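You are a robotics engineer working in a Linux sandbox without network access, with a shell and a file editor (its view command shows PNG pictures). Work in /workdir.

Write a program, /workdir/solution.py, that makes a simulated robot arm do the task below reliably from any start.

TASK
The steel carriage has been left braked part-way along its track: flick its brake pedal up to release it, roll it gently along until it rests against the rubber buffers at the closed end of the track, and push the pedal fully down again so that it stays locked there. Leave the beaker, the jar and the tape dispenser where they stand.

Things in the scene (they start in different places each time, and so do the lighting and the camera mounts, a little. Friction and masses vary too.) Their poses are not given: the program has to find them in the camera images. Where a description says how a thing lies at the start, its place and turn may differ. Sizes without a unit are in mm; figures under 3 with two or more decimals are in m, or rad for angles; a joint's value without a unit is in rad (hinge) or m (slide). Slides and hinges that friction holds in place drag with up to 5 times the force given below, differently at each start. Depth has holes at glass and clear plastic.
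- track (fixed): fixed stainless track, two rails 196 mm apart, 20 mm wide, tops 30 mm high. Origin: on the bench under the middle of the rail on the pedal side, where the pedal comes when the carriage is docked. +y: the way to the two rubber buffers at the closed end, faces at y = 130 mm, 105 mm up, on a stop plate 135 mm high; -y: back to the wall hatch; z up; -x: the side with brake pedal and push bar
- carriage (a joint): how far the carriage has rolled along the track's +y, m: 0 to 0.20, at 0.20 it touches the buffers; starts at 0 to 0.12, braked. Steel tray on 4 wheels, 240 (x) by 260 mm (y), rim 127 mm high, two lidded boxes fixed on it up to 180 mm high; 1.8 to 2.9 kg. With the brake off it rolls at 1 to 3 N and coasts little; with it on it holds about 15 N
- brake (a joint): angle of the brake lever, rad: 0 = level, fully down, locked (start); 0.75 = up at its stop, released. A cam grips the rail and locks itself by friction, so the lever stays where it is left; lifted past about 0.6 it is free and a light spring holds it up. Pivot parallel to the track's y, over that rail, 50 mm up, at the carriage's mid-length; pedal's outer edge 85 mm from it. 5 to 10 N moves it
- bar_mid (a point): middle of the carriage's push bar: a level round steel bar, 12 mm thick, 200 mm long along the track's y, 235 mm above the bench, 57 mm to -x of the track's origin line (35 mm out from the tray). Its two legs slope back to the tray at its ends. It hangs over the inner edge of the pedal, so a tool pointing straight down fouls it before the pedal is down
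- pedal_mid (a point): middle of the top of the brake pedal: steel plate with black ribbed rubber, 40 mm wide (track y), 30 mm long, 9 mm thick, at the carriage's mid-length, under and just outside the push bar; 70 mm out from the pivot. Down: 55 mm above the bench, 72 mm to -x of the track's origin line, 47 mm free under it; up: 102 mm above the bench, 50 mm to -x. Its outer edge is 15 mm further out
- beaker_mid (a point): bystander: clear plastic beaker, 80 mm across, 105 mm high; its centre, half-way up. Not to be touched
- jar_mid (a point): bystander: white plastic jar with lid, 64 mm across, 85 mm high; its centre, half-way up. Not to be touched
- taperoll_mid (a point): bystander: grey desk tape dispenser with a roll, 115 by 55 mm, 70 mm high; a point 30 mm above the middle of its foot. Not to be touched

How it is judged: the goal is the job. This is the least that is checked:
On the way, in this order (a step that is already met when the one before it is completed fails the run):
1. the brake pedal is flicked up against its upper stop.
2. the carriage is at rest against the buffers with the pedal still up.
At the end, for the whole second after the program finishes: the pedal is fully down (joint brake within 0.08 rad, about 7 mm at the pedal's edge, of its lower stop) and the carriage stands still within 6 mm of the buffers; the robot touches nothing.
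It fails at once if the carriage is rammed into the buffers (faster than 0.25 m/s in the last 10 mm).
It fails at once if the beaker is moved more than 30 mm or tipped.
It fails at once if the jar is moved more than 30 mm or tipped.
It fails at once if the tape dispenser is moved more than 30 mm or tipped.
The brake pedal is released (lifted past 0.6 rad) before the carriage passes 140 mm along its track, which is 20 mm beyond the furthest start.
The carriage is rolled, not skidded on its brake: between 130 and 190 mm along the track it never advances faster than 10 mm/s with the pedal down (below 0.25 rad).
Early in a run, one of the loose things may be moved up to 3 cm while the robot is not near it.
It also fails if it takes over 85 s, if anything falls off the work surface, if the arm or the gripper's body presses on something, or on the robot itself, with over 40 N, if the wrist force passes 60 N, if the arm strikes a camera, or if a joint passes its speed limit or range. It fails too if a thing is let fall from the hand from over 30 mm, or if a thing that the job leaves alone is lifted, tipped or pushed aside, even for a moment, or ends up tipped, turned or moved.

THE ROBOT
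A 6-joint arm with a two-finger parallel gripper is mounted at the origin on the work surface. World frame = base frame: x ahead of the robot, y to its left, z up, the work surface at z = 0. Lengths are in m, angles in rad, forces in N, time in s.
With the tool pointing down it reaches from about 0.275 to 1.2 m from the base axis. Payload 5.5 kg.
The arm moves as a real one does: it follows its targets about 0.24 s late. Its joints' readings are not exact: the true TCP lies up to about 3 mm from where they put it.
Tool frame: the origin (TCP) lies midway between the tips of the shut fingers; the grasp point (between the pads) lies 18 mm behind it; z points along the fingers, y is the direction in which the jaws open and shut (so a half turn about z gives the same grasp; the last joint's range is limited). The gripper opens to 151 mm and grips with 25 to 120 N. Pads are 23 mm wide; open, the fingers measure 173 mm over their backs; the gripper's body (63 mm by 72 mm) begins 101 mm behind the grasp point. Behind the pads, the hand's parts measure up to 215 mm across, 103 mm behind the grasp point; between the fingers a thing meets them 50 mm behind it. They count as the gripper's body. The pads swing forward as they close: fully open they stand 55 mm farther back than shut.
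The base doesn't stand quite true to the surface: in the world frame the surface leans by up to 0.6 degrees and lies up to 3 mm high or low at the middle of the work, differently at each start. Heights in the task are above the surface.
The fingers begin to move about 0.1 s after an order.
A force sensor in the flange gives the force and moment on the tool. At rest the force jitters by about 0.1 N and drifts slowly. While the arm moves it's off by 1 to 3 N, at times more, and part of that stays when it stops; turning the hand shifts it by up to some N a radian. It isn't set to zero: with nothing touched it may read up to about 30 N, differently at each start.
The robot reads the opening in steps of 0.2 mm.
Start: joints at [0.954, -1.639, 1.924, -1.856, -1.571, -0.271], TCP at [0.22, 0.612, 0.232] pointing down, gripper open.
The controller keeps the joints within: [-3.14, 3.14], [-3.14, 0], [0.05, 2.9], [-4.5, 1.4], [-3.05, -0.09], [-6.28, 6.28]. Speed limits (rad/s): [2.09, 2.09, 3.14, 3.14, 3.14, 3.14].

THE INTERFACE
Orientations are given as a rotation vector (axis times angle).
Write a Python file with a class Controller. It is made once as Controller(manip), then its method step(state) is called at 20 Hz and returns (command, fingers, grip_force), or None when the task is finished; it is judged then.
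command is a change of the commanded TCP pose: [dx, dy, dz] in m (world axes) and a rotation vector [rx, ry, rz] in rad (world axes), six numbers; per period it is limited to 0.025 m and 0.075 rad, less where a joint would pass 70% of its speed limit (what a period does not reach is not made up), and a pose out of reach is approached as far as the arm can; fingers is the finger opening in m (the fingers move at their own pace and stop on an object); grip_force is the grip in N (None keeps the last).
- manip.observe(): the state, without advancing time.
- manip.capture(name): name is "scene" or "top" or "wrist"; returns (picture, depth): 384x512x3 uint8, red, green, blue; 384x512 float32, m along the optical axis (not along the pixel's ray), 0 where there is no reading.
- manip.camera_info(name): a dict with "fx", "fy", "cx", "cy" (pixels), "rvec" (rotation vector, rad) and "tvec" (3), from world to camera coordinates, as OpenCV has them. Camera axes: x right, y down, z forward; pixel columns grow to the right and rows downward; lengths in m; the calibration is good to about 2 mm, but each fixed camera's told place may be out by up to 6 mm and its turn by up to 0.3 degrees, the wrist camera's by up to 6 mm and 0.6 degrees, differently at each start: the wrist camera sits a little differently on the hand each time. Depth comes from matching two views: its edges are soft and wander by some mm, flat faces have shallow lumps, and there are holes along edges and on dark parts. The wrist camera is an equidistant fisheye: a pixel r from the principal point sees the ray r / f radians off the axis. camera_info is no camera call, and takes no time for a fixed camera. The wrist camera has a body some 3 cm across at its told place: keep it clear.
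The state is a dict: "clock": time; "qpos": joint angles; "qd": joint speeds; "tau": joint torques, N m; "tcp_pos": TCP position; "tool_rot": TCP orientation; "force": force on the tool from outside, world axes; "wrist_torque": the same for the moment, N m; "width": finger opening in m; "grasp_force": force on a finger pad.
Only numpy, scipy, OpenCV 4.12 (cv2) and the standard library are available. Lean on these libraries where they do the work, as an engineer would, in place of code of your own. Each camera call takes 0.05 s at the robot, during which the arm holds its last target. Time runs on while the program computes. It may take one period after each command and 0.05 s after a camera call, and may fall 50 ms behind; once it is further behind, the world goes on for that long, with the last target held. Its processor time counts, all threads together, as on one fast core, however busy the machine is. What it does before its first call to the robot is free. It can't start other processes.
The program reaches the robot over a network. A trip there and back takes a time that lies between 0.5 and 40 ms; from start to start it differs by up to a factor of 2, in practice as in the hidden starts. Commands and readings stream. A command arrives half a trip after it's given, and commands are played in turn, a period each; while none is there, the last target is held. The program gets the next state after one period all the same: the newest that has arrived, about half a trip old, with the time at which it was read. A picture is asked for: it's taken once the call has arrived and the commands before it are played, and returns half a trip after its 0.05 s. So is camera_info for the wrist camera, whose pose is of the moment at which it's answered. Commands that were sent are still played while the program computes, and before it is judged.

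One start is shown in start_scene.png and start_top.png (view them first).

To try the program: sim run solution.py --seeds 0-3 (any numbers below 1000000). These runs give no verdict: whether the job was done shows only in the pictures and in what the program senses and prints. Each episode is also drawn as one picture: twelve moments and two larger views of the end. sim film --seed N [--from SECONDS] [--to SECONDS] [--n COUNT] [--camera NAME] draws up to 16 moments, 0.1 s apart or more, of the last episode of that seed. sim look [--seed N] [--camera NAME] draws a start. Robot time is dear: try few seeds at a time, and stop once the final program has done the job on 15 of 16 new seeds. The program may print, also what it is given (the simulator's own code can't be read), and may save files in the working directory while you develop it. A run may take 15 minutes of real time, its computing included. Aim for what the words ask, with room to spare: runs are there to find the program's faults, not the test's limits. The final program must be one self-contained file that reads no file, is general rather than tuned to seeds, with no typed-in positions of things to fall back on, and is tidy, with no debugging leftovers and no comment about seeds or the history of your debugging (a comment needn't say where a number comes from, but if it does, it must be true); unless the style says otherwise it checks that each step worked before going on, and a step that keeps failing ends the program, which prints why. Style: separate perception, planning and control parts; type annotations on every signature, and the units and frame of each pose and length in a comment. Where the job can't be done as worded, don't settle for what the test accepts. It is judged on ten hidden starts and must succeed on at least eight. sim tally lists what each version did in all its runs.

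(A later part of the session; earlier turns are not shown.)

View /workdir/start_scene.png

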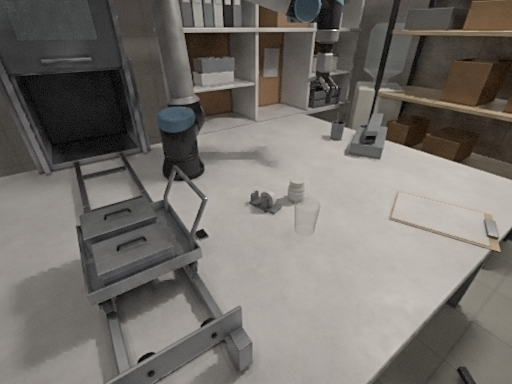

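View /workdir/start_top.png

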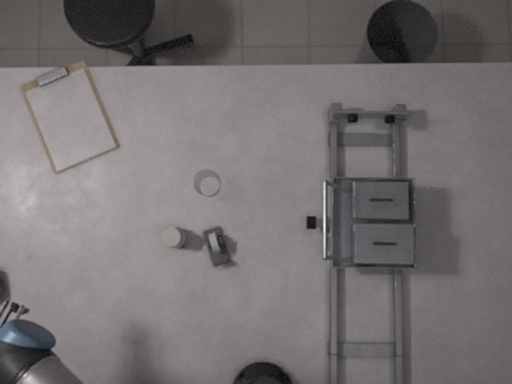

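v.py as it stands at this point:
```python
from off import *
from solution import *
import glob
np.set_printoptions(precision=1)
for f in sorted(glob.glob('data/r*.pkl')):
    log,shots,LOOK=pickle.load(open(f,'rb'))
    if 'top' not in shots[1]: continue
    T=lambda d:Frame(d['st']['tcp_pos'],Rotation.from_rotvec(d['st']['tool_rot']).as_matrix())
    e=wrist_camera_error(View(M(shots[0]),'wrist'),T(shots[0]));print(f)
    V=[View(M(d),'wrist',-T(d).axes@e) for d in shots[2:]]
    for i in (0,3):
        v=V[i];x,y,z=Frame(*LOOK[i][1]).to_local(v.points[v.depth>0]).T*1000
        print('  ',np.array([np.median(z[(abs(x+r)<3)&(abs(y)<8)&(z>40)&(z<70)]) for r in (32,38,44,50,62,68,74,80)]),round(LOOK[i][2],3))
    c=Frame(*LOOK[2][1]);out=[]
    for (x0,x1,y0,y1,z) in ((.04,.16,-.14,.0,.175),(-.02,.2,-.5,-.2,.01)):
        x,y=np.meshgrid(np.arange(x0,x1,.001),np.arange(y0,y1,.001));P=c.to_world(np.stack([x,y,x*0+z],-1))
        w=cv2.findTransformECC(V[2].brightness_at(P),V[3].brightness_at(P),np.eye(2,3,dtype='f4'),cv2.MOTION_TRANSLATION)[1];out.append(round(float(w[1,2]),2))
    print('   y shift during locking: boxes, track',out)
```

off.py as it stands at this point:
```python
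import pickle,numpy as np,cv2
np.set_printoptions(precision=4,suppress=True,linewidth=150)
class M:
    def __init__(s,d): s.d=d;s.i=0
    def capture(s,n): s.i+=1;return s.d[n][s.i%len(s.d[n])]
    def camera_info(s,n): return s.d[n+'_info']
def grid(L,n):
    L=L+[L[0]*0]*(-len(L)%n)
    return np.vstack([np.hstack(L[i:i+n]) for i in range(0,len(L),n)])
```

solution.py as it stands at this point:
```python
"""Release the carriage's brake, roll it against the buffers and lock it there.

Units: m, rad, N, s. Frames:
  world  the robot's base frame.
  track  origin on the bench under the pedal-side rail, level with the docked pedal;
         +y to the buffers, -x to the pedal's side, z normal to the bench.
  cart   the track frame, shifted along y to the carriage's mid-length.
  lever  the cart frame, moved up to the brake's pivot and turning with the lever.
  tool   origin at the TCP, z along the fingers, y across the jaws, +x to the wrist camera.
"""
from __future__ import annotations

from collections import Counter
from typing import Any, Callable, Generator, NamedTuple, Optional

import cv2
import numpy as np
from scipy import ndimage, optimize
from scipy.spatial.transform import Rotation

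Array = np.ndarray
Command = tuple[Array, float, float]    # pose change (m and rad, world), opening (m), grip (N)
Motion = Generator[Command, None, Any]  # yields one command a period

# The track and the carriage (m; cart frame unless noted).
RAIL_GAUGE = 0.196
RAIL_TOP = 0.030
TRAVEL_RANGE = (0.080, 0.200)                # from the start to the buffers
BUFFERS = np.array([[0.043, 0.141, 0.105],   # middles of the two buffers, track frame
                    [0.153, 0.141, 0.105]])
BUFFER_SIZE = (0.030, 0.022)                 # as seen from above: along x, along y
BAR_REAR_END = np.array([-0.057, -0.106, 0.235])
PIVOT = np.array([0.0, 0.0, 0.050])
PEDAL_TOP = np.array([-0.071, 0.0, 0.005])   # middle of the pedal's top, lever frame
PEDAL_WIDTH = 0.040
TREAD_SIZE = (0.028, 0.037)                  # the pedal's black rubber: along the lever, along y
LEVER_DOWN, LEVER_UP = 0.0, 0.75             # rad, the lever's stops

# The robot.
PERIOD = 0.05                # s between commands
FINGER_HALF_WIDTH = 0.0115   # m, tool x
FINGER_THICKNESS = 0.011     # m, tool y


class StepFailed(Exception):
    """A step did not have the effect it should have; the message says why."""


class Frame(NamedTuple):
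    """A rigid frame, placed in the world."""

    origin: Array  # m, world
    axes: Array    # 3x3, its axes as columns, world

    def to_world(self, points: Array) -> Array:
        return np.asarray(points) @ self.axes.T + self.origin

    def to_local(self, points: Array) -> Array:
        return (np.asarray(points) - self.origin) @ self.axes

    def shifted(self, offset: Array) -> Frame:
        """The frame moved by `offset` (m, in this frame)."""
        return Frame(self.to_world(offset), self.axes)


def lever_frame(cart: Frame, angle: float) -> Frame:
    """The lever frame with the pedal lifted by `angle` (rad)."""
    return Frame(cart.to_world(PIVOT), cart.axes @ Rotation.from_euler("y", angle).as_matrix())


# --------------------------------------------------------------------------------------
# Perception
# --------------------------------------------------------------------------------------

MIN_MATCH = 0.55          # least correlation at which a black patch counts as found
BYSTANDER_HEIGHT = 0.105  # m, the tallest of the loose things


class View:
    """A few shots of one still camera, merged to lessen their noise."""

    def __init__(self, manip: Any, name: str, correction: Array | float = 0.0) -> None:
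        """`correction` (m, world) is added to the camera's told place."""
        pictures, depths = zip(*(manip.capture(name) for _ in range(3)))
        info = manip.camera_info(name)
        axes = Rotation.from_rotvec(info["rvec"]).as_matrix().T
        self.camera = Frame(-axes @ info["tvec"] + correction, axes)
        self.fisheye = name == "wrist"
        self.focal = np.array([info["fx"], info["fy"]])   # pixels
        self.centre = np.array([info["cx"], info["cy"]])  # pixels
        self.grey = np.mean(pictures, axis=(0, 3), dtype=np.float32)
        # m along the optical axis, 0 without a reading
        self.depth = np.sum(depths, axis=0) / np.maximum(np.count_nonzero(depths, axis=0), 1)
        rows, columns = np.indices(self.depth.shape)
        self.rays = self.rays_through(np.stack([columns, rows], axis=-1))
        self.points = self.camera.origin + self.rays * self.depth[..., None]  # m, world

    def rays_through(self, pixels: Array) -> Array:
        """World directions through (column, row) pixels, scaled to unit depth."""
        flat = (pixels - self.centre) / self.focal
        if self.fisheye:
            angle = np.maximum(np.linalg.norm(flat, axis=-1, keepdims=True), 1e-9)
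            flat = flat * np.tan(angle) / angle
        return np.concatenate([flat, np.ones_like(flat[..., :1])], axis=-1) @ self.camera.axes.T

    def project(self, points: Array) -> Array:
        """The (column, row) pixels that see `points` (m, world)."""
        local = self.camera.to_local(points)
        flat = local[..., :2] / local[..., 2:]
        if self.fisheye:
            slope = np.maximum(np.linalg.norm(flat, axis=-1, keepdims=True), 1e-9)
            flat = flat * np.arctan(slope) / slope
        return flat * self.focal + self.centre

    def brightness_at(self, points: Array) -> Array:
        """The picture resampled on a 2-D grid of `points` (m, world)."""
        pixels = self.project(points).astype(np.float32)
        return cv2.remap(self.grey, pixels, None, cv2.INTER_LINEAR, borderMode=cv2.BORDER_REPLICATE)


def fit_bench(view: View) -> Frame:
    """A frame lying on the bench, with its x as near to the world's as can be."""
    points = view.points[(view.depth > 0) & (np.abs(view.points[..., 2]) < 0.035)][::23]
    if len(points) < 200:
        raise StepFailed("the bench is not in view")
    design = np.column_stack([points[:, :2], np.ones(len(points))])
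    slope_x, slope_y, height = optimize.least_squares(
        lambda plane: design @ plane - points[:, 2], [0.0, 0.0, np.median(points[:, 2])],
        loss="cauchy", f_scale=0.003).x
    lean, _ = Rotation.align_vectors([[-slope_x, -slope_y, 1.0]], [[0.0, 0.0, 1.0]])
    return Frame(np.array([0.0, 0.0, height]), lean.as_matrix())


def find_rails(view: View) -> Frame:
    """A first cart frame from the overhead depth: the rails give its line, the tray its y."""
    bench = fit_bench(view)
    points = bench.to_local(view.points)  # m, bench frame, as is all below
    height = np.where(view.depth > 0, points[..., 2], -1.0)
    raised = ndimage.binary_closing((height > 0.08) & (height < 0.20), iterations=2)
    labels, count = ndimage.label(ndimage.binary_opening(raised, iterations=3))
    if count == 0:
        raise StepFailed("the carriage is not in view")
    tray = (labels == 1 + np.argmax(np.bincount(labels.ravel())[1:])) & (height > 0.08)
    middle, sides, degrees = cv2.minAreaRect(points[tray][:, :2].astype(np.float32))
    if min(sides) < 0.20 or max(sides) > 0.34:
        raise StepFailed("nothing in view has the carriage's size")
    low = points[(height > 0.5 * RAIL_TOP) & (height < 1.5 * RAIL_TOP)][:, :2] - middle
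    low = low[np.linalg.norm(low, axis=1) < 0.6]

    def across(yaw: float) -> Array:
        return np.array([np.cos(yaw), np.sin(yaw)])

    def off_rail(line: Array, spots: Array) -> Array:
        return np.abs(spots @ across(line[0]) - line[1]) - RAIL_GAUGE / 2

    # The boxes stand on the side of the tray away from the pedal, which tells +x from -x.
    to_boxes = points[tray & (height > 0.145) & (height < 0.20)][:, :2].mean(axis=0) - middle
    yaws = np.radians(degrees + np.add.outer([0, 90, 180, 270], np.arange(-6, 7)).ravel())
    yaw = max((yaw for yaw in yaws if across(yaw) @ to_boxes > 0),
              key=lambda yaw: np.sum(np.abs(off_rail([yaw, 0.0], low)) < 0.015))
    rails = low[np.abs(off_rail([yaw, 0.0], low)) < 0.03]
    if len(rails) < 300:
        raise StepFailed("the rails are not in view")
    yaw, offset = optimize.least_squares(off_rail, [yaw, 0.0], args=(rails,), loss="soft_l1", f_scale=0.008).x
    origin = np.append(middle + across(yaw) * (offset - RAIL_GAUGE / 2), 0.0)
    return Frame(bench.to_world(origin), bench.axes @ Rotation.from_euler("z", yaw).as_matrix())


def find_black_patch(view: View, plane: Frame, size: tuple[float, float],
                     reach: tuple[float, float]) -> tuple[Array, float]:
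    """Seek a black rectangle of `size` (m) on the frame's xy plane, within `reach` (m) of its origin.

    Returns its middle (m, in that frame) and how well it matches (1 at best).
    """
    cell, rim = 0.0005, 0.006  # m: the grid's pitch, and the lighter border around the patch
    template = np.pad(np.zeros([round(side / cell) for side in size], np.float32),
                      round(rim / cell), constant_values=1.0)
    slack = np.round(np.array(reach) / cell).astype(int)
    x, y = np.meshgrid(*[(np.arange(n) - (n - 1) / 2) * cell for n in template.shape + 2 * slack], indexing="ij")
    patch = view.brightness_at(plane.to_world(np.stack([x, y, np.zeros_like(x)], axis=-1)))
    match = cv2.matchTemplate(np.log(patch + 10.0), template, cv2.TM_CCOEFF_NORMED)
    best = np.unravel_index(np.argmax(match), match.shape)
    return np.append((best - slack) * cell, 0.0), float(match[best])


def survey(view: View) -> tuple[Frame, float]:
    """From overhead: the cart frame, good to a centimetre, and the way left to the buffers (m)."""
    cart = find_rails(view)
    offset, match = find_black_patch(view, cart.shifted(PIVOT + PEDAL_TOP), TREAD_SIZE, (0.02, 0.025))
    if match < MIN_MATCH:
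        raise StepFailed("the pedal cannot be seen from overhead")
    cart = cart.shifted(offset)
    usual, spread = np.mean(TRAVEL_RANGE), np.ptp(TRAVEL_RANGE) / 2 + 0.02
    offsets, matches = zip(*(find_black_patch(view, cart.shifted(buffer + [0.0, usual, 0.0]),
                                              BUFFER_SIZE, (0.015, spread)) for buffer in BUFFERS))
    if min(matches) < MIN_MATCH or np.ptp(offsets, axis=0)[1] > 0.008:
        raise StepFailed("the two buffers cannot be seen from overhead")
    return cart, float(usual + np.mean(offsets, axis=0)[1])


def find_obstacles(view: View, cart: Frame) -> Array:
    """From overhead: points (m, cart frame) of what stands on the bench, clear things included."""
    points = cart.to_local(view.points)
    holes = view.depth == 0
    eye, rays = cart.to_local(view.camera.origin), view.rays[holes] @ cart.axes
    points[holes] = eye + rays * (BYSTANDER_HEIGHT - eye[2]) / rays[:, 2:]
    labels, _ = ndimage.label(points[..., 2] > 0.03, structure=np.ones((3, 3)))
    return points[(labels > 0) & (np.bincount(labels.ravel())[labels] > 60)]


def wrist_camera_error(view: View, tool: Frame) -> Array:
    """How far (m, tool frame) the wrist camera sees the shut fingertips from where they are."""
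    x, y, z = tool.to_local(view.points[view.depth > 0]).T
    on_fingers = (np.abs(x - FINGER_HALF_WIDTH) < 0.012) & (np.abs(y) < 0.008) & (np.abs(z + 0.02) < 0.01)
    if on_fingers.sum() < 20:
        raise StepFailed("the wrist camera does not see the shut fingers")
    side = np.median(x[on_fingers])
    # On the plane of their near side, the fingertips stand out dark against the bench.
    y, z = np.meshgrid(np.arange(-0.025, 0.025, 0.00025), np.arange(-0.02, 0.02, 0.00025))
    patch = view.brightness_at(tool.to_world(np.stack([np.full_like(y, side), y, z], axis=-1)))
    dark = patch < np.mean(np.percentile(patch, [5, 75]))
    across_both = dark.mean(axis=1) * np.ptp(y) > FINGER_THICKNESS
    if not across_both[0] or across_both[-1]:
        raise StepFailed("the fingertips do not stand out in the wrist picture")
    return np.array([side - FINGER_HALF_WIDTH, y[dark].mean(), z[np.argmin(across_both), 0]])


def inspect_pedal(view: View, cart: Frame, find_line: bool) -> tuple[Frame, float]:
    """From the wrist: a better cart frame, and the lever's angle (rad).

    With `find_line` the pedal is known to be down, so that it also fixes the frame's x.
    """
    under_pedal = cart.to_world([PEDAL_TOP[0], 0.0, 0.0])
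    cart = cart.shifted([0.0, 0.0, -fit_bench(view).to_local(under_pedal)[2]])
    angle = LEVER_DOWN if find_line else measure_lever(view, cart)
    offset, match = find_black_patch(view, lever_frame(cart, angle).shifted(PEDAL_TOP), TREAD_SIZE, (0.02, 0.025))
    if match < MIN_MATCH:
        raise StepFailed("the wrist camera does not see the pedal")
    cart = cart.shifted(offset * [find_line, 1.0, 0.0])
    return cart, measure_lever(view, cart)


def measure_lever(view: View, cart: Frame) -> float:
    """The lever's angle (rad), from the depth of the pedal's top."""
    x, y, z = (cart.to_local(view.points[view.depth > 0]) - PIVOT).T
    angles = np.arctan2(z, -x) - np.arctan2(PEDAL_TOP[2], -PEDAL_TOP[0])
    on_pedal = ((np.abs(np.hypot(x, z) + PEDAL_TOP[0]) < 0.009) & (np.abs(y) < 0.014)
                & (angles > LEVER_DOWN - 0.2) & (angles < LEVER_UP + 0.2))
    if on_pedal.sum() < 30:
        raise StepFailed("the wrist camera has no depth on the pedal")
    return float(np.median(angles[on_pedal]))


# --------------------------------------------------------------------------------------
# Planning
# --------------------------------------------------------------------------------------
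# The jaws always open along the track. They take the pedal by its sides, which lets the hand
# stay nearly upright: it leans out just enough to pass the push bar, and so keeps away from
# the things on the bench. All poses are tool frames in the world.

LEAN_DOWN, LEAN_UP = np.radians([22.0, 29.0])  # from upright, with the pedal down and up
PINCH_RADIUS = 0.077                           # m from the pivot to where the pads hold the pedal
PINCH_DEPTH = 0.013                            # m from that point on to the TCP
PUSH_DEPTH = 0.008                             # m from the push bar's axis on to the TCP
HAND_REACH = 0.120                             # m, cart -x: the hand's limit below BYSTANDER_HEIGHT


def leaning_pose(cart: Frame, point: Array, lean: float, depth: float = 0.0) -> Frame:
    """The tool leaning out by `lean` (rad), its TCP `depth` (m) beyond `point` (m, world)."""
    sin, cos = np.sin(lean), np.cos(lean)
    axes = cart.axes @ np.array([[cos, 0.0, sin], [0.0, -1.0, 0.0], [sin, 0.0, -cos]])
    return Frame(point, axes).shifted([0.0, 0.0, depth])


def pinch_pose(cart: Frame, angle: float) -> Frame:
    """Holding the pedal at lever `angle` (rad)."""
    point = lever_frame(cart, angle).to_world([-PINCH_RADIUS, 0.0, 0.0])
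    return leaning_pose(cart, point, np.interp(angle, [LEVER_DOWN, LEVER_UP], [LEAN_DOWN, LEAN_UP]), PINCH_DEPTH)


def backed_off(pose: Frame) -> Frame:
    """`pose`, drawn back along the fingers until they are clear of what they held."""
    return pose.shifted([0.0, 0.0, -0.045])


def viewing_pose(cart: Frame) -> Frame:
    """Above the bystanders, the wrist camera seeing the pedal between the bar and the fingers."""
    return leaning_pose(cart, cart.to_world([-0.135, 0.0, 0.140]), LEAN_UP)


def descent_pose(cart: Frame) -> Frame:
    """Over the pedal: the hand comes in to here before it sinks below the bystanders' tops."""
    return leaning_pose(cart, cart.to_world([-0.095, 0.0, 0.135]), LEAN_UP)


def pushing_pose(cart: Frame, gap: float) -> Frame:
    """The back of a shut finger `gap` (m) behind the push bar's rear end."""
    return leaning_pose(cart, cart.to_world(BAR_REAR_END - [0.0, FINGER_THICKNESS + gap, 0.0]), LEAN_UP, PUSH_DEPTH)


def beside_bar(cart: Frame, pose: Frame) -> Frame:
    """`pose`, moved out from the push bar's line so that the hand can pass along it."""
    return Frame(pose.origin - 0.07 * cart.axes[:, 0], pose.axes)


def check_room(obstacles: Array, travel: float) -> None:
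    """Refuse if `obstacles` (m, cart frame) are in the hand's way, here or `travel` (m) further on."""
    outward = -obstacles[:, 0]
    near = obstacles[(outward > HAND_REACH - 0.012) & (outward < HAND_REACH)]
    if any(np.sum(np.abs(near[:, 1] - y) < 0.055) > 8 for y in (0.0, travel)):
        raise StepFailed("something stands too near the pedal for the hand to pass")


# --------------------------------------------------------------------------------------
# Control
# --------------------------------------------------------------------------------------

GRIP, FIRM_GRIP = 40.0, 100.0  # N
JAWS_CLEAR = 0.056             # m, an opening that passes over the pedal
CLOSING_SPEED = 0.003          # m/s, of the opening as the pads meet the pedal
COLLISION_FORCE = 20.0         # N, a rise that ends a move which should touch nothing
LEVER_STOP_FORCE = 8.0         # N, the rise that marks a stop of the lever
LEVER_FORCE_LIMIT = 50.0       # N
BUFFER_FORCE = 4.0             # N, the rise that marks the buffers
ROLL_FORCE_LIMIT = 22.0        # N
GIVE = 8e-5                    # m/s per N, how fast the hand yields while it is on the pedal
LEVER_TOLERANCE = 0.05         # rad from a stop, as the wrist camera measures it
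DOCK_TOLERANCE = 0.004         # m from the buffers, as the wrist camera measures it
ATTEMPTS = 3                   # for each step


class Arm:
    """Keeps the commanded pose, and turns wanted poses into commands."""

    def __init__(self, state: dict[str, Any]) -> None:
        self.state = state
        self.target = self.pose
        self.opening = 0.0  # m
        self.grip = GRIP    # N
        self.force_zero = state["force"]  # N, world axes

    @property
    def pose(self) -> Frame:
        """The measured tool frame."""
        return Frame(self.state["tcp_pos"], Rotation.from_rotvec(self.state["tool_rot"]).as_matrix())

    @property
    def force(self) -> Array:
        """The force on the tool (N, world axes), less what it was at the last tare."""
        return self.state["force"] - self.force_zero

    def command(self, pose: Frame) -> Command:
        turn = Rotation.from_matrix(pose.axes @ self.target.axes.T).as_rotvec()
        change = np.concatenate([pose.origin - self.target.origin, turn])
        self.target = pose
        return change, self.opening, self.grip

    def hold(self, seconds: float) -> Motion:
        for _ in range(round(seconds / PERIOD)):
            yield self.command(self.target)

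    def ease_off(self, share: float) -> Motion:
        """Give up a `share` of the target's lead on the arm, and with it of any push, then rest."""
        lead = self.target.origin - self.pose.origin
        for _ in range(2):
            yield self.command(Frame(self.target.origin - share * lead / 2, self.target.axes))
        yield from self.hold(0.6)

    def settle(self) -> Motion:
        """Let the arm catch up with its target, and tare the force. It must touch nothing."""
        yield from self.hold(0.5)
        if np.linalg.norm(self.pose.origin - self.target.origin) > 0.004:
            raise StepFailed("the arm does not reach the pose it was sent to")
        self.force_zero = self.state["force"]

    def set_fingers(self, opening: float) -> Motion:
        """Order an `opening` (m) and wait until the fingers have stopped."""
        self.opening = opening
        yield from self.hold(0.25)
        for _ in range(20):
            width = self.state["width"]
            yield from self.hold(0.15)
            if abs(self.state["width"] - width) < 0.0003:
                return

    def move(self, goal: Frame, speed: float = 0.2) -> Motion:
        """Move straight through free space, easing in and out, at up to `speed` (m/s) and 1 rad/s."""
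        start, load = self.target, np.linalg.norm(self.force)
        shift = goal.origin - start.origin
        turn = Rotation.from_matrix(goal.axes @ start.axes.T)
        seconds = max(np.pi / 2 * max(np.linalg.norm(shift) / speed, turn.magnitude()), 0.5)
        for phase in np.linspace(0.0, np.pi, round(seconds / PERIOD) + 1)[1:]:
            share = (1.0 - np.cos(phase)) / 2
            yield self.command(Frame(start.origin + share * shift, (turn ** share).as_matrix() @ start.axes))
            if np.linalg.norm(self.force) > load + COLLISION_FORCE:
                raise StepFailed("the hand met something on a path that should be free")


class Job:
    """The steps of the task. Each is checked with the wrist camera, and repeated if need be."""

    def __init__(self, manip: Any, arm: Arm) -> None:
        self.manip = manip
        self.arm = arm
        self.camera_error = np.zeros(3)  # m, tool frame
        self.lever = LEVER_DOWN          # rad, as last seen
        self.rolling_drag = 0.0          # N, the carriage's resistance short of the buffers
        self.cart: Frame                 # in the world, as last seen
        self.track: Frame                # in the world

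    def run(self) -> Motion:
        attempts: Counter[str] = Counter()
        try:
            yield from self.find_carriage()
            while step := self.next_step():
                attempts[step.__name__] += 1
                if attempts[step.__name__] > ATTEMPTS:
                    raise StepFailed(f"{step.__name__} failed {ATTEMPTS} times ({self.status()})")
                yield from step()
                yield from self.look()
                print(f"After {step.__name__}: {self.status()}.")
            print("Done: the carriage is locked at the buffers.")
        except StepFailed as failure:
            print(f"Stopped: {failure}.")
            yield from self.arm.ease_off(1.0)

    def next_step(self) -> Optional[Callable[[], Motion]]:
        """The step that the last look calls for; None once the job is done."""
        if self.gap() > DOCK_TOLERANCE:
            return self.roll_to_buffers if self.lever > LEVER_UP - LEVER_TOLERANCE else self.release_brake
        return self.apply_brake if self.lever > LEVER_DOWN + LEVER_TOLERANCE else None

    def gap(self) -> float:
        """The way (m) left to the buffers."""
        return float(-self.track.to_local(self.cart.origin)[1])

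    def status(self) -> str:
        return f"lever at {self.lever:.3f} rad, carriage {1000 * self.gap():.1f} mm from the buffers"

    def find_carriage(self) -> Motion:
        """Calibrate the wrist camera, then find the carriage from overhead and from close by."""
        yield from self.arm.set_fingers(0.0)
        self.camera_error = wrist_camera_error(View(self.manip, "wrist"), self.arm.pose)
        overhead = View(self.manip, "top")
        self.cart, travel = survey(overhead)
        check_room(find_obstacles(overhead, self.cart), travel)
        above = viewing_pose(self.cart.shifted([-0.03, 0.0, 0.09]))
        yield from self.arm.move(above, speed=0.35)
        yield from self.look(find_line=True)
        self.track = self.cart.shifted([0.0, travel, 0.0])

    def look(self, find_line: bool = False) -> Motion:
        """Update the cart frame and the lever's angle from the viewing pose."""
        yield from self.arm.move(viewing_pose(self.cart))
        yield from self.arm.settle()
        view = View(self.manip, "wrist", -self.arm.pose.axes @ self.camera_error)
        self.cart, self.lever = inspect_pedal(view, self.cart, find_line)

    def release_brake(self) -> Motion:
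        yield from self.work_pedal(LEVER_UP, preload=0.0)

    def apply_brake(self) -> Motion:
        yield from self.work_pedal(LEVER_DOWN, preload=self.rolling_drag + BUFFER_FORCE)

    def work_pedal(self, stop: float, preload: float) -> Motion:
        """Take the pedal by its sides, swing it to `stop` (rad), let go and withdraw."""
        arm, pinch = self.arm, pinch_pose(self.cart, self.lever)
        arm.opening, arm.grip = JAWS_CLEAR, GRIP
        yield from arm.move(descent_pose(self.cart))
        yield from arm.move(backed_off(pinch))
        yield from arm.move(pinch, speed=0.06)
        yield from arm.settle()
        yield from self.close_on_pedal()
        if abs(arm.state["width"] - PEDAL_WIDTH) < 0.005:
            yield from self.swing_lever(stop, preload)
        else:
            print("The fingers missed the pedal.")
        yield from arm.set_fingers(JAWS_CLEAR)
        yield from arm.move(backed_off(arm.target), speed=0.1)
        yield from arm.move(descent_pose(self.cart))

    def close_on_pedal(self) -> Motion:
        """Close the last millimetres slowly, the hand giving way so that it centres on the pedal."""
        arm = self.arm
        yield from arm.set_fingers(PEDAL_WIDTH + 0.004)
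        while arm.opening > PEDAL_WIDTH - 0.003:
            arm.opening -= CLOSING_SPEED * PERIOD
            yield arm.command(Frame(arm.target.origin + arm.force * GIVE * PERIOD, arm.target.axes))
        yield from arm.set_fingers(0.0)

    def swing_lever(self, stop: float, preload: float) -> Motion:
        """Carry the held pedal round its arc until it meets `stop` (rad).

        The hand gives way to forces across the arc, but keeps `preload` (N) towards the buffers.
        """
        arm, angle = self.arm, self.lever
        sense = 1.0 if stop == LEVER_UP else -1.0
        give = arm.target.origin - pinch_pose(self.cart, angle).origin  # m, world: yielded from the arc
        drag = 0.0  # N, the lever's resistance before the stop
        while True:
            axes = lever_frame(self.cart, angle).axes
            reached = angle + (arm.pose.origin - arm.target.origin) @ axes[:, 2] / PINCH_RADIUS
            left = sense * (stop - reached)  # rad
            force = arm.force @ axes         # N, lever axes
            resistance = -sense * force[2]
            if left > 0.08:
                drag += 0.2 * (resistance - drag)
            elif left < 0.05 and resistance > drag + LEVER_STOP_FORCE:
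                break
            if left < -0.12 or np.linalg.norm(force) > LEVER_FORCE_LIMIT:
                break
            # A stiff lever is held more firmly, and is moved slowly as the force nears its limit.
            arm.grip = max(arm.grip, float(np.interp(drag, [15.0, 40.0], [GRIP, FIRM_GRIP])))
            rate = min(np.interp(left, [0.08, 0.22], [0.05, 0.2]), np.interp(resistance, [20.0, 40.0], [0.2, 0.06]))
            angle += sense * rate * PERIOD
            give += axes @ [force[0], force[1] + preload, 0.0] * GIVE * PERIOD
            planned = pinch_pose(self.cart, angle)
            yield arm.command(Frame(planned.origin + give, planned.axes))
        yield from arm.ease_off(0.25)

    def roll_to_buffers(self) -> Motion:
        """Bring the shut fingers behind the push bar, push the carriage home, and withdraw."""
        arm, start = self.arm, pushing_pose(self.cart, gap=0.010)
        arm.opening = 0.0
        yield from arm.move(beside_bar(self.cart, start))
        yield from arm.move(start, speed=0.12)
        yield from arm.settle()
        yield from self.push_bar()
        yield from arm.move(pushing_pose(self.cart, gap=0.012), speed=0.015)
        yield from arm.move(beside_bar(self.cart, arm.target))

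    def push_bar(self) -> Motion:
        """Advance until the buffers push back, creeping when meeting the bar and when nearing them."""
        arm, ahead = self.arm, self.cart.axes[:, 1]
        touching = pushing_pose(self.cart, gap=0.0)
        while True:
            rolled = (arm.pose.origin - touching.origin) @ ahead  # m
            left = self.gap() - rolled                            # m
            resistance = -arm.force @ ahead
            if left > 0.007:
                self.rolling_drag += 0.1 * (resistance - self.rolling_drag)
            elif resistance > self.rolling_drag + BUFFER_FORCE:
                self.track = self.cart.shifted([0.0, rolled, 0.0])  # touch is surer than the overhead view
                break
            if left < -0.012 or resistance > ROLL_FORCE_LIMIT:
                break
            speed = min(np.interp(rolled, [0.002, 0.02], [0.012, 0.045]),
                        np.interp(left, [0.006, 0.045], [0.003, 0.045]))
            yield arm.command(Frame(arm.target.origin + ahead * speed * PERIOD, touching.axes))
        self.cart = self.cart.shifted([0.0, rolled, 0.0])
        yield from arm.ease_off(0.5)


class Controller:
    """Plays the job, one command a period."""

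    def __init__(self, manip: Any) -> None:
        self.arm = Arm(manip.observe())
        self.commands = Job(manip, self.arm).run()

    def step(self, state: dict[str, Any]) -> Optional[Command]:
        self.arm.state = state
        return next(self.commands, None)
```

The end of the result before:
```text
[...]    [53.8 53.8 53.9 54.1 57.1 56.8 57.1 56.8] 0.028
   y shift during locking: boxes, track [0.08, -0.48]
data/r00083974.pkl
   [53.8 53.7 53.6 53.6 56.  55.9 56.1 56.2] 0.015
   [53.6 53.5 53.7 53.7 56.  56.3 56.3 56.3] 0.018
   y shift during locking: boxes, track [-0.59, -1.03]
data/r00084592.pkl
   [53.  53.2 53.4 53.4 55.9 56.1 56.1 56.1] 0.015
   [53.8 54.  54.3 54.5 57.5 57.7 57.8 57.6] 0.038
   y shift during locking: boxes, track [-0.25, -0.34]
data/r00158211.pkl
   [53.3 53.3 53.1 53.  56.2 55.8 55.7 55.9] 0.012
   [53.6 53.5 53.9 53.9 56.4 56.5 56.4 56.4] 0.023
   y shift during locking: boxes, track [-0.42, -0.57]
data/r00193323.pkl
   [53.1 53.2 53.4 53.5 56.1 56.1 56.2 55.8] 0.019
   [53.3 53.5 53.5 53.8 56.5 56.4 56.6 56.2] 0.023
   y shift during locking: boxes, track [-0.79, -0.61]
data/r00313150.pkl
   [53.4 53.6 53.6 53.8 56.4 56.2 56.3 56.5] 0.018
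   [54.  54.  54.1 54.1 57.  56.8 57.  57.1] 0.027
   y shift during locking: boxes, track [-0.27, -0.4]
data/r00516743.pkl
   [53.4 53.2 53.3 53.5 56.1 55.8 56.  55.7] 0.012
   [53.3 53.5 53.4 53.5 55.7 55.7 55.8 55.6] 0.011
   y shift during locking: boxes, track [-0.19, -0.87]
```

```bash
cd /workdir; python3 - <<'E'
s=open('solution.py').read()
def rep(a,b,n=1):
    global s
    assert s.count(a)==n,a
    s=s.replace(a,b)
rep('[-0.071, 0.0, 0.005]','[-0.071, 0.0, 0.006]')
rep('''            yield from self.swing_lever(stop, preload)
''','''            yield from self.swing_lever(stop, preload)
            yield from self.let_go_of_pedal()
''')
rep('''    def swing_lever(''','''    def let_go_of_pedal(self) -> Motion:
        """Open slowly while still pressing, so that the pads do not flick the pedal off its stop."""
        self.arm.opening = self.arm.state["width"]
        while self.arm.opening < PEDAL_WIDTH + 0.003:
            self.arm.opening += JAW_CREEP * PERIOD
            yield from self.arm.hold(PERIOD)

    def swing_lever(''')
rep('CLOSING_SPEED = 0.003          # m/s, of the opening as the pads meet the pedal','JAW_CREEP = 0.003              # m/s, of the opening as the pads meet or leave the pedal')
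rep('CLOSING_SPEED','JAW_CREEP')
rep('''        """Take the pedal by its sides, swing it to `stop` (rad), let go and withdraw."""''','''        """Take the pedal by its sides, swing it to `stop` (rad) under `preload` (N), and withdraw."""''')
rep('''    def across(yaw: float) -> Array:
''','''    def across(yaw: float) -> Array:
        """The track's +x for a `yaw` (rad)."""
''')
rep('''    def off_rail(line: Array, spots: Array) -> Array:
''','''    def off_rail(line: Array, spots: Array) -> Array:
        """How far (m) `spots` lie from the nearer rail; `line` is the track's yaw (rad) and offset (m)."""
''')
open('solution.py','w').write(s)
E
cat solution.py tail.py > dev.py;  sim run dev.py --seeds 7-8; python3 v.py | grep -A3 -E "84592|51968"
```

```text
seed 7: ran (57.04 s, 0.25 s of it while the program computed)
  peaks (forces smoothed over 0.04 s; joint_speed as a share of its limit): {'wrist_N': 25.61, 'joint_speed': 0.21}
  printed:
    cam [-1.1 -2.  -3.5]
    look [-0.  -1.  -2.7] 0.006 match 0.93
    look [0.  1.  0.2] 0.746 match 0.89
    After release_brake: lever at 0.746 rad, carriage 164.0 mm from the buffers.
    look [ 0.  -0.5 -0.7] 0.759 match 0.87
    After roll_to_buffers: lever at 0.759 rad, carriage 0.5 mm from the buffers.
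    look [ 0.  -2.   0.1] 0.003 match 0.93
    After apply_brake: lever at 0.003 rad, carriage 2.5 mm from the buffers.
    Done: the carriage is locked at the buffers.
    00051968
    release_brake drag 6.9 left 0.0039 maxF 18.2 endF 17.4
    roll_to_buffers drag 0.0 left -0.0014 maxF 15.6 endF 12.8
    apply_brake drag 7.3 left 0.0170 maxF 27.0 endF 24.1
seed 8: ran (55.26 s, 0.17 s of it while the program computed)
  peaks (forces smoothed over 0.04 s; joint_speed as a share of its limit): {'wrist_N': 26.84, 'joint_speed': 0.21}
  printed:
    cam [-1.9 -1.8 -3.7]
    look [-2.5  1.5 -2.5] 0.001 match 0.9
    look [0.  0.  0.2] 0.74 match 0.8
    After release_brake: lever at 0.740 rad, carriage 94.2 mm from the buffers.
    look [ 0.   0.5 -0. ] 0.751 match 0.83
    After roll_to_buffers: lever at 0.751 rad, carriage -0.5 mm from the buffers.
    look [ 0.  -1.   0.1] 0.006 match 0.93
    After apply_brake: lever at 0.006 rad, carriage 0.5 mm from the buffers.
    Done: the carriage is locked at the buffers.
    00084592
    release_brake drag 6.7 left 0.0120 maxF 18.5 endF 17.3
    roll_to_buffers drag 0.0 left -0.0013 maxF 16.9 endF 13.9
    apply_brake drag 7.1 left 0.0106 maxF 28.6 endF 27.0
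seed 7 drawn, picture: /workdir/pics/film_24_7.png
seed 8 drawn, picture: /workdir/pics/film_24_8.png
2 run
data/r00051968.pkl
   [53.4 53.3 53.6 53.8 56.4 56.3 56.5 56.4] 0.006
   [53.4 53.4 53.5 53.7 56.3 56.1 56.3 56.1] 0.003
   y shift during locking: boxes, track [-0.23, -0.57]
--
data/r00084592.pkl
   [53.1 53.2 53.4 53.4 56.  56.1 56.1 55.9] 0.001
   [53.2 53.3 53.6 53.7 56.4 56.4 56.5 56.5] 0.006
   y shift during locking: boxes, track [-0.37, -0.4]
```

```bash
cd /workdir; sed -i 's/^DOCK_TOLERANCE = 0.004/DOCK_TOLERANCE = 0.005/' solution.py; sed -n '1,/^def fit_bench/p' solution.py; sim run solution.py --seeds 100-107
```

```text
"""Release the carriage's brake, roll it against the buffers and lock it there.

Units: m, rad, N, s. Frames:
  world  the robot's base frame.
  track  origin on the bench under the pedal-side rail, level with the docked pedal;
         +y to the buffers, -x to the pedal's side, z normal to the bench.
  cart   the track frame, shifted along y to the carriage's mid-length.
  lever  the cart frame, moved up to the brake's pivot and turning with the lever.
  tool   origin at the TCP, z along the fingers, y across the jaws, +x to the wrist camera.
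"""
from __future__ import annotations

from collections import Counter
from typing import Any, Callable, Generator, NamedTuple, Optional

import cv2
import numpy as np
from scipy import ndimage, optimize
from scipy.spatial.transform import Rotation

Array = np.ndarray
Command = tuple[Array, float, float]    # pose change (m and rad, world), opening (m), grip (N)
Motion = Generator[Command, None, Any]  # yields one command a period

# The track and the carriage (m; cart frame unless noted).
RAIL_GAUGE = 0.196
RAIL_TOP = 0.030
TRAVEL_RANGE = (0.080, 0.200)                # from the start to the buffers
BUFFERS = np.array([[0.043, 0.141, 0.105],   # middles of the two buffers, track frame
                    [0.153, 0.141, 0.105]])
BUFFER_SIZE = (0.030, 0.022)                 # as seen from above: along x, along y
BAR_REAR_END = np.array([-0.057, -0.106, 0.235])
PIVOT = np.array([0.0, 0.0, 0.050])
PEDAL_TOP = np.array([-0.071, 0.0, 0.006])   # middle of the pedal's top, lever frame
PEDAL_WIDTH = 0.040
TREAD_SIZE = (0.028, 0.037)                  # the pedal's black rubber: along the lever, along y
LEVER_DOWN, LEVER_UP = 0.0, 0.75             # rad, the lever's stops

# The robot.
PERIOD = 0.05                # s between commands
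FINGER_HALF_WIDTH = 0.0115   # m, tool x
FINGER_THICKNESS = 0.011     # m, tool y


class StepFailed(Exception):
    """A step did not have the effect it should have; the message says why."""


class Frame(NamedTuple):
    """A rigid frame, placed in the world."""

    origin: Array  # m, world
    axes: Array    # 3x3, its axes as columns, world

    def to_world(self, points: Array) -> Array:
        return np.asarray(points) @ self.axes.T + self.origin

    def to_local(self, points: Array) -> Array:
        return (np.asarray(points) - self.origin) @ self.axes

    def shifted(self, offset: Array) -> Frame:
        """The frame moved by `offset` (m, in this frame)."""
        return Frame(self.to_world(offset), self.axes)


def lever_frame(cart: Frame, angle: float) -> Frame:
    """The lever frame with the pedal lifted by `angle` (rad)."""
    return Frame(cart.to_world(PIVOT), cart.axes @ Rotation.from_euler("y", angle).as_matrix())


# --------------------------------------------------------------------------------------
# Perception
# --------------------------------------------------------------------------------------

MIN_MATCH = 0.55          # least correlation at which a black patch counts as found
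BYSTANDER_HEIGHT = 0.105  # m, the tallest of the loose things


class View:
    """A few shots of one still camera, merged to lessen their noise."""

    def __init__(self, manip: Any, name: str, correction: Array | float = 0.0) -> None:
        """`correction` (m, world) is added to the camera's told place."""
        pictures, depths = zip(*(manip.capture(name) for _ in range(3)))
        info = manip.camera_info(name)
        axes = Rotation.from_rotvec(info["rvec"]).as_matrix().T
        self.camera = Frame(-axes @ info["tvec"] + correction, axes)
        self.fisheye = name == "wrist"
        self.focal = np.array([info["fx"], info["fy"]])   # pixels
        self.centre = np.array([info["cx"], info["cy"]])  # pixels
        self.grey = np.mean(pictures, axis=(0, 3), dtype=np.float32)
        # m along the optical axis, 0 without a reading
        self.depth = np.sum(depths, axis=0) / np.maximum(np.count_nonzero(depths, axis=0), 1)
        rows, columns = np.indices(self.depth.shape)
        self.rays = self.rays_through(np.stack([columns, rows], axis=-1))
        self.points = self.camera.origin + self.rays * self.depth[..., None]  # m, world

    def rays_through(self, pixels: Array) -> Array:
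        """World directions through (column, row) pixels, scaled to unit depth."""
        flat = (pixels - self.centre) / self.focal
        if self.fisheye:
            angle = np.maximum(np.linalg.norm(flat, axis=-1, keepdims=True), 1e-9)
            flat = flat * np.tan(angle) / angle
        return np.concatenate([flat, np.ones_like(flat[..., :1])], axis=-1) @ self.camera.axes.T

    def project(self, points: Array) -> Array:
        """The (column, row) pixels that see `points` (m, world)."""
        local = self.camera.to_local(points)
        flat = local[..., :2] / local[..., 2:]
        if self.fisheye:
            slope = np.maximum(np.linalg.norm(flat, axis=-1, keepdims=True), 1e-9)
            flat = flat * np.arctan(slope) / slope
        return flat * self.focal + self.centre

    def brightness_at(self, points: Array) -> Array:
        """The picture resampled on a 2-D grid of `points` (m, world)."""
        pixels = self.project(points).astype(np.float32)
        return cv2.remap(self.grey, pixels, None, cv2.INTER_LINEAR, borderMode=cv2.BORDER_REPLICATE)


def fit_bench(view: View) -> Frame:
seed 100: ran (55.28 s, 0.26 s of it while the program computed)
  peaks (forces smoothed over 0.04 s; joint_speed as a share of its limit): {'wrist_N': 24.17, 'joint_speed': 0.19}
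  printed:
    After release_brake: lever at 0.742 rad, carriage 83.0 mm from the buffers.
    After roll_to_buffers: lever at 0.750 rad, carriage -0.5 mm from the buffers.
    After apply_brake: lever at 0.007 rad, carriage -0.0 mm from the buffers.
    Done: the carriage is locked at the buffers.
seed 101: ran (56.85 s, 0.28 s of it while the program computed)
  peaks (forces smoothed over 0.04 s; joint_speed as a share of its limit): {'wrist_N': 25.58, 'joint_speed': 0.24}
  printed:
    After release_brake: lever at 0.742 rad, carriage 163.0 mm from the buffers.
    After roll_to_buffers: lever at 0.755 rad, carriage -1.0 mm from the buffers.
    After apply_brake: lever at 0.004 rad, carriage 0.5 mm from the buffers.
    Done: the carriage is locked at the buffers.
seed 102: ran (56.78 s, 0.21 s of it while the program computed)
  peaks (forces smoothed over 0.04 s; joint_speed as a share of its limit): {'wrist_N': 24.97, 'joint_speed': 0.21}
  printed:
    After release_brake: lever at 0.735 rad, carriage 118.0 mm from the buffers.
    After roll_to_buffers: lever at 0.744 rad, carriage 0.5 mm from the buffers.
    After apply_brake: lever at 0.021 rad, carriage 2.0 mm from the buffers.
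    Done: the carriage is locked at the buffers.
seed 103: ran (55.77 s, 0.31 s of it while the program computed)
  peaks (forces smoothed over 0.04 s; joint_speed as a share of its limit): {'wrist_N': 27.12, 'joint_speed': 0.24}
  printed:
    After release_brake: lever at 0.739 rad, carriage 97.2 mm from the buffers.
    After roll_to_buffers: lever at 0.746 rad, carriage 0.5 mm from the buffers.
    After apply_brake: lever at 0.003 rad, carriage 1.5 mm from the buffers.
    Done: the carriage is locked at the buffers.
seed 104: ran (55.51 s, 0.16 s of it while the program computed)
  peaks (forces smoothed over 0.04 s; joint_speed as a share of its limit): {'wrist_N': 25.52, 'joint_speed': 0.22}
  printed:
    After release_brake: lever at 0.730 rad, carriage 156.8 mm from the buffers.
    After roll_to_buffers: lever at 0.738 rad, carriage -1.0 mm from the buffers.
    After apply_brake: lever at 0.013 rad, carriage -1.0 mm from the buffers.
    Done: the carriage is locked at the buffers.
seed 105: ran (56.16 s, 0.27 s of it while the program computed)
  peaks (forces smoothed over 0.04 s; joint_speed as a share of its limit): {'wrist_N': 26.58, 'joint_speed': 0.21}
  printed:
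    After release_brake: lever at 0.733 rad, carriage 154.3 mm from the buffers.
    After roll_to_buffers: lever at 0.733 rad, carriage -0.5 mm from the buffers.
    After apply_brake: lever at 0.016 rad, carriage 1.0 mm from the buffers.
    Done: the carriage is locked at the buffers.
seed 106: ran (55.02 s, 0.33 s of it while the program computed)
  peaks (forces smoothed over 0.04 s; joint_speed as a share of its limit): {'wrist_N': 25.09, 'joint_speed': 0.23}
  printed:
    After release_brake: lever at 0.731 rad, carriage 84.8 mm from the buffers.
    After roll_to_buffers: lever at 0.737 rad, carriage -0.5 mm from the buffers.
    After apply_brake: lever at 0.002 rad, carriage -0.0 mm from the buffers.
    Done: the carriage is locked at the buffers.
seed 107: ran (56.14 s, 0.3 s of it while the program computed)
  peaks (forces smoothed over 0.04 s; joint_speed as a share of its limit): {'wrist_N': 26.67, 'joint_speed': 0.24}
  printed:
    After release_brake: lever at 0.746 rad, carriage 139.7 mm from the buffers.
    After roll_to_buffers: lever at 0.751 rad, carriage -1.0 mm from the buffers.
    After apply_brake: lever at -0.001 rad, carriage -0.5 mm from the buffers.
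    Done: the carriage is locked at the buffers.
seed 100 drawn, picture: /workdir/pics/film_32_100.png
seed 101 drawn, picture: /workdir/pics/film_32_101.png
seed 102 drawn, picture: /workdir/pics/film_32_102.png
seed 103 drawn, picture: /workdir/pics/film_32_103.png
seed 104 drawn, picture: /workdir/pics/film_32_104.png
seed 105 drawn, picture: /workdir/pics/film_32_105.png
seed 106 drawn, picture: /workdir/pics/film_32_106.png
seed 107 drawn, picture: /workdir/pics/film_32_107.png
8 run
```

```bash
cd /workdir; sim tally; ls -t pics | head -4
```

```text
version 1, grab.py: 8 runs, on seeds 0-7; peak wrist force 0 N, highest fall 0 mm, largest shift of a thing to be left alone 0 mm
version 2, dev.py: 3 runs, on seeds 2-4; peak wrist force 1 N, highest fall 0 mm, largest shift of a thing to be left alone 0 mm
version 3, dev.py: 1 runs, on seeds 2; peak wrist force 23 N, highest fall 0 mm, largest shift of a thing to be left alone 0 mm
version 4, dev.py: 2 runs, on seeds 1-2; peak wrist force 25 N, highest fall 0 mm, largest shift of a thing to be left alone 0 mm
version 5, dev.py: 6 runs, on seeds 5-10; peak wrist force 34 N, highest fall 0 mm, largest shift of a thing to be left alone 0 mm
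version 6, dev.py: 2 runs, on seeds 7-8; peak wrist force 26 N, highest fall 0 mm, largest shift of a thing to be left alone 0 mm
version 7, dev.py: 2 runs, on seeds 7-8; peak wrist force 27 N, highest fall 0 mm, largest shift of a thing to be left alone 0 mm
version 8, solution.py as it stands: 8 runs, on seeds 100-107; peak wrist force 27 N, highest fall 0 mm, largest shift of a thing to be left alone 0 mm
film_32_107.png
film_32_106.png
film_32_105.png
film_32_104.png
```

```bash
cd /workdir; sim run solution.py --seeds 108-115; sim tally | tail -1; python3 - <<'E'
from off import *
import glob
L=[]
for s in range(100,116):
    im=cv2.resize(cv2.imread(sorted(glob.glob(f'pics/film_*_{s}.png'))[-1])[675:],None,fx=.55,fy=.55,interpolation=cv2.INTER_AREA)
    cv2.putText(im,str(s),(5,235),0,.7,(0,255,255),2);L.append(im)
cv2.imwrite('pics/ends.png',grid(L,3))
E
```

View /workdir/pics/ends.png

```text
seed 108: ran (56.52 s, 0.11 s of it while the program computed)
  peaks (forces smoothed over 0.04 s; joint_speed as a share of its limit): {'wrist_N': 26.28, 'joint_speed': 0.21}
  printed:
    After release_brake: lever at 0.734 rad, carriage 173.5 mm from the buffers.
    After roll_to_buffers: lever at 0.749 rad, carriage -0.0 mm from the buffers.
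    After apply_brake: lever at -0.007 rad, carriage 0.5 mm from the buffers.
    Done: the carriage is locked at the buffers.
seed 109: ran (55.88 s, 0.23 s of it while the program computed)
  peaks (forces smoothed over 0.04 s; joint_speed as a share of its limit): {'wrist_N': 23.08, 'joint_speed': 0.2}
  printed:
    After release_brake: lever at 0.746 rad, carriage 129.7 mm from the buffers.
    After roll_to_buffers: lever at 0.753 rad, carriage 0.0 mm from the buffers.
    After apply_brake: lever at 0.014 rad, carriage 1.0 mm from the buffers.
    Done: the carriage is locked at the buffers.
seed 110: ran (56.08 s, 0.21 s of it while the program computed)
  peaks (forces smoothed over 0.04 s; joint_speed as a share of its limit): {'wrist_N': 26.49, 'joint_speed': 0.22}
  printed:
    After release_brake: lever at 0.746 rad, carriage 172.5 mm from the buffers.
    After roll_to_buffers: lever at 0.748 rad, carriage -1.0 mm from the buffers.
    After apply_brake: lever at 0.004 rad, carriage -0.5 mm from the buffers.
    Done: the carriage is locked at the buffers.
seed 111: ran (55.64 s, 0.15 s of it while the program computed)
  peaks (forces smoothed over 0.04 s; joint_speed as a share of its limit): {'wrist_N': 26.47, 'joint_speed': 0.23}
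  printed:
    After release_brake: lever at 0.736 rad, carriage 104.7 mm from the buffers.
    After roll_to_buffers: lever at 0.740 rad, carriage -2.5 mm from the buffers.
    After apply_brake: lever at 0.019 rad, carriage -1.0 mm from the buffers.
    Done: the carriage is locked at the buffers.
seed 112: ran (58.53 s, 0.21 s of it while the program computed)
  peaks (forces smoothed over 0.04 s; joint_speed as a share of its limit): {'wrist_N': 24.8, 'joint_speed': 0.22}
  printed:
    After release_brake: lever at 0.744 rad, carriage 189.0 mm from the buffers.
    After roll_to_buffers: lever at 0.757 rad, carriage -0.0 mm from the buffers.
    After apply_brake: lever at 0.019 rad, carriage 1.5 mm from the buffers.
    Done: the carriage is locked at the buffers.
seed 113: ran (56.95 s, 0.26 s of it while the program computed)
  peaks (forces smoothed over 0.04 s; joint_speed as a share of its limit): {'wrist_N': 24.58, 'joint_speed': 0.25}
  printed:
    After release_brake: lever at 0.748 rad, carriage 144.5 mm from the buffers.
    After roll_to_buffers: lever at 0.755 rad, carriage 0.5 mm from the buffers.
    After apply_brake: lever at 0.025 rad, carriage 1.5 mm from the buffers.
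    Done: the carriage is locked at the buffers.
seed 114: ran (56.58 s, 0.25 s of it while the program computed)
  peaks (forces smoothed over 0.04 s; joint_speed as a share of its limit): {'wrist_N': 26.62, 'joint_speed': 0.24}
  printed:
    After release_brake: lever at 0.737 rad, carriage 125.5 mm from the buffers.
    After roll_to_buffers: lever at 0.745 rad, carriage 0.0 mm from the buffers.
    After apply_brake: lever at 0.002 rad, carriage 0.5 mm from the buffers.
    Done: the carriage is locked at the buffers.
seed 115: ran (57.31 s, 0.32 s of it while the program computed)
  peaks (forces smoothed over 0.04 s; joint_speed as a share of its limit): {'wrist_N': 25.71, 'joint_speed': 0.25}
  printed:
    After release_brake: lever at 0.746 rad, carriage 200.5 mm from the buffers.
    After roll_to_buffers: lever at 0.754 rad, carriage 0.0 mm from the buffers.
    After apply_brake: lever at 0.015 rad, carriage 1.5 mm from the buffers.
    Done: the carriage is locked at the buffers.
seed 108 drawn, picture: /workdir/pics/film_40_108.png
seed 109 drawn, picture: /workdir/pics/film_40_109.png
seed 110 drawn, picture: /workdir/pics/film_40_110.png
seed 111 drawn, picture: /workdir/pics/film_40_111.png
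seed 112 drawn, picture: /workdir/pics/film_40_112.png
seed 113 drawn, picture: /workdir/pics/film_40_113.png
seed 114 drawn, picture: /workdir/pics/film_40_114.png
seed 115 drawn, picture: /workdir/pics/film_40_115.png
8 run
version 8, solution.py as it stands: 16 runs, on seeds 100-115; peak wrist force 27 N, highest fall 0 mm, largest shift of a thing to be left alone 0 mm
```

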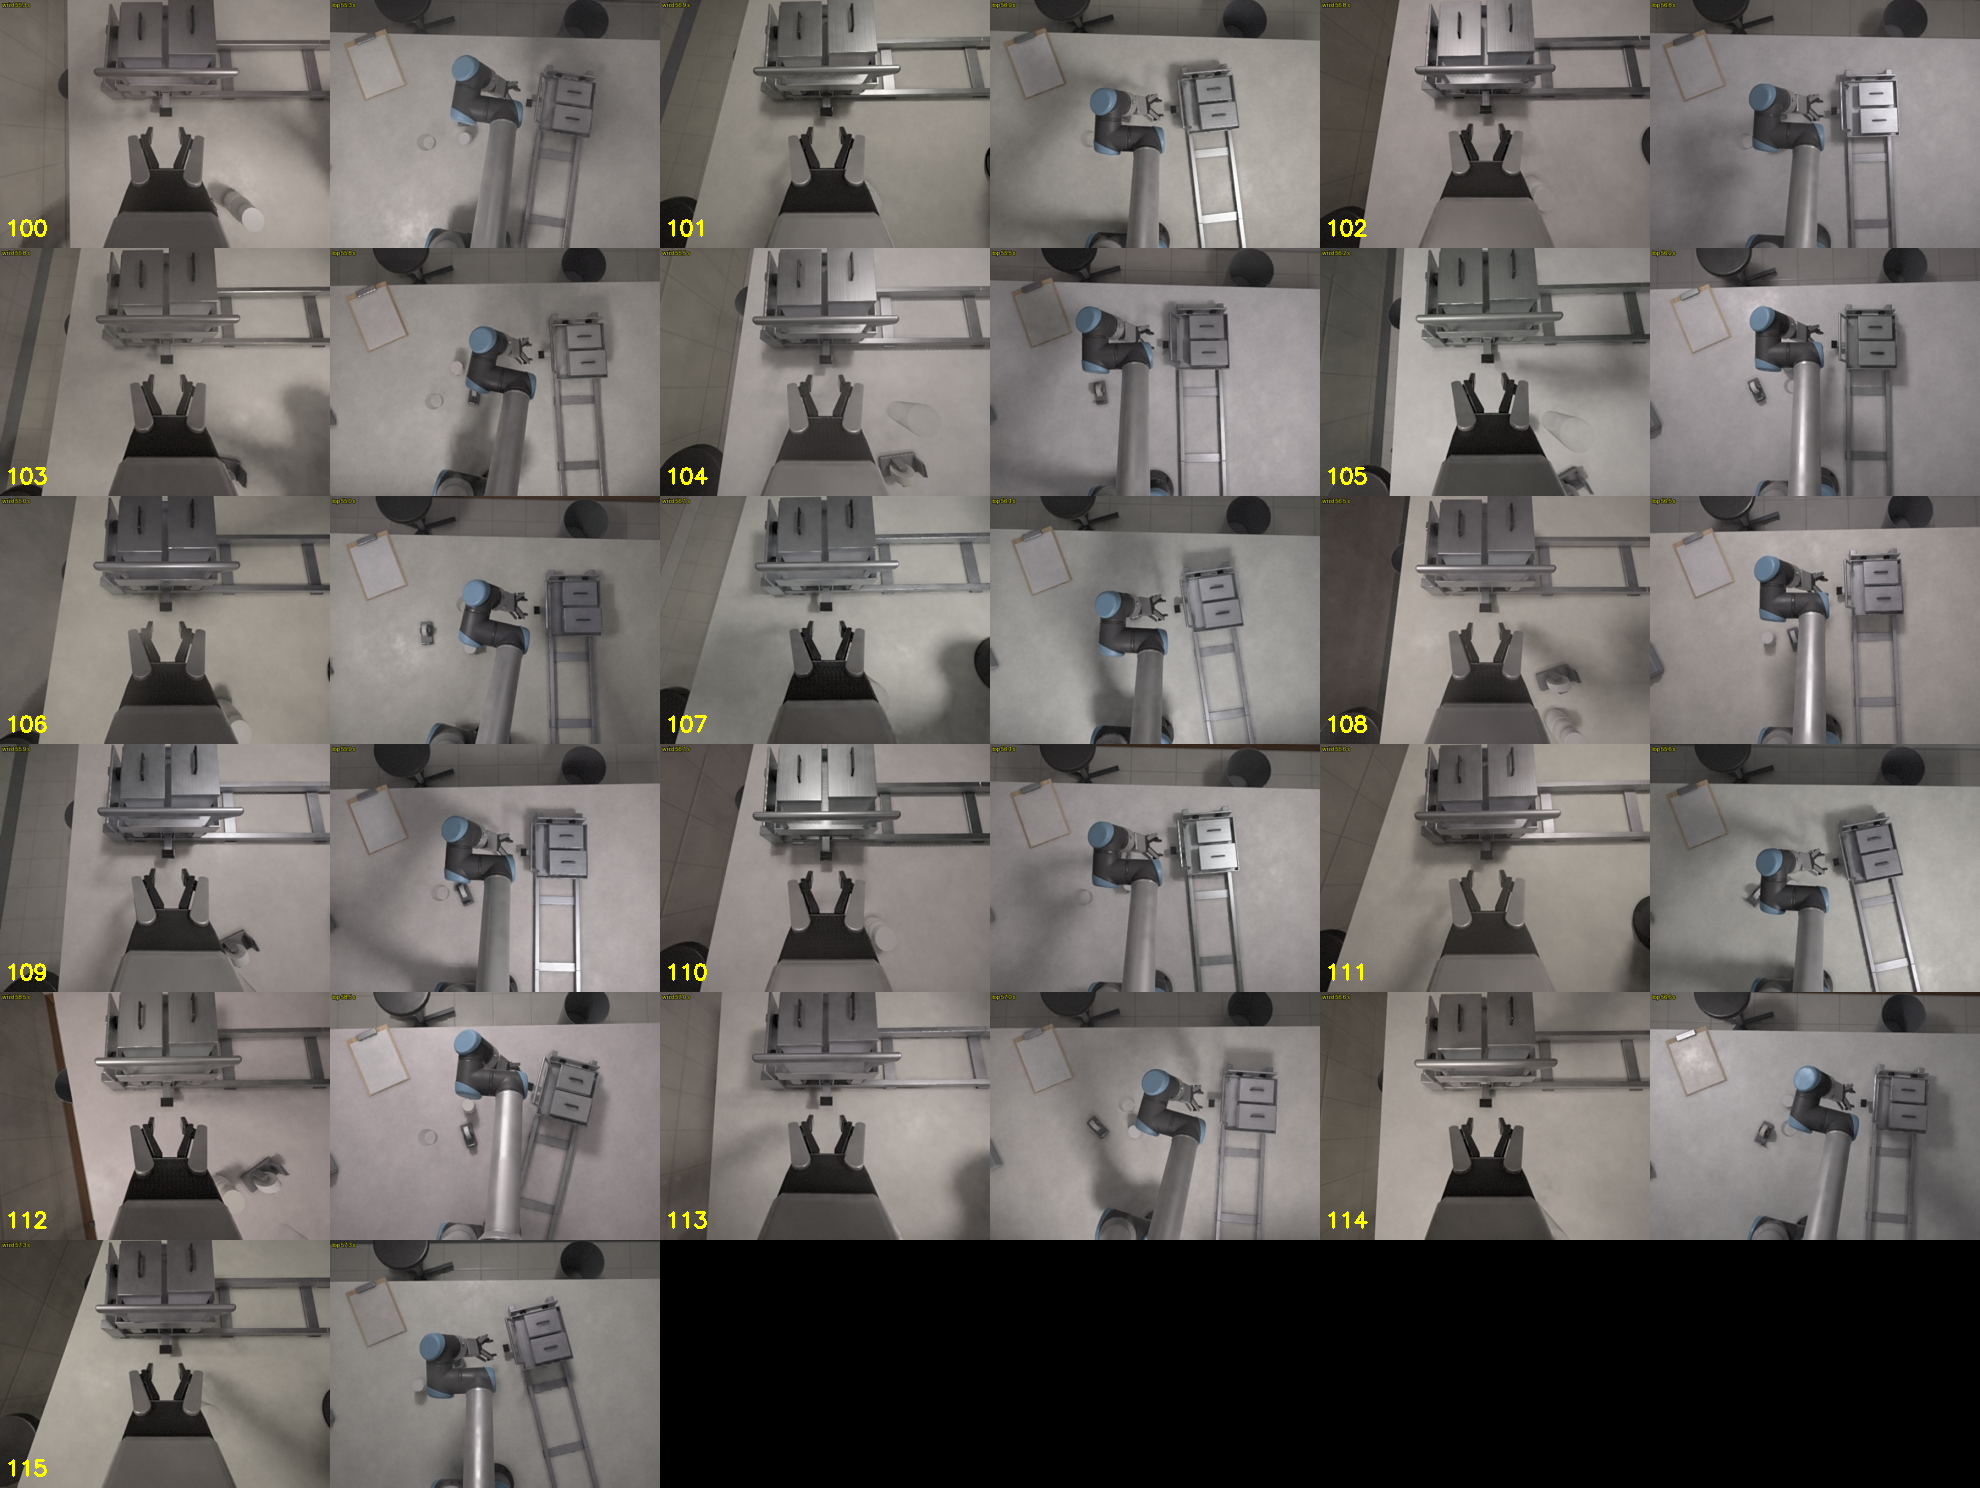

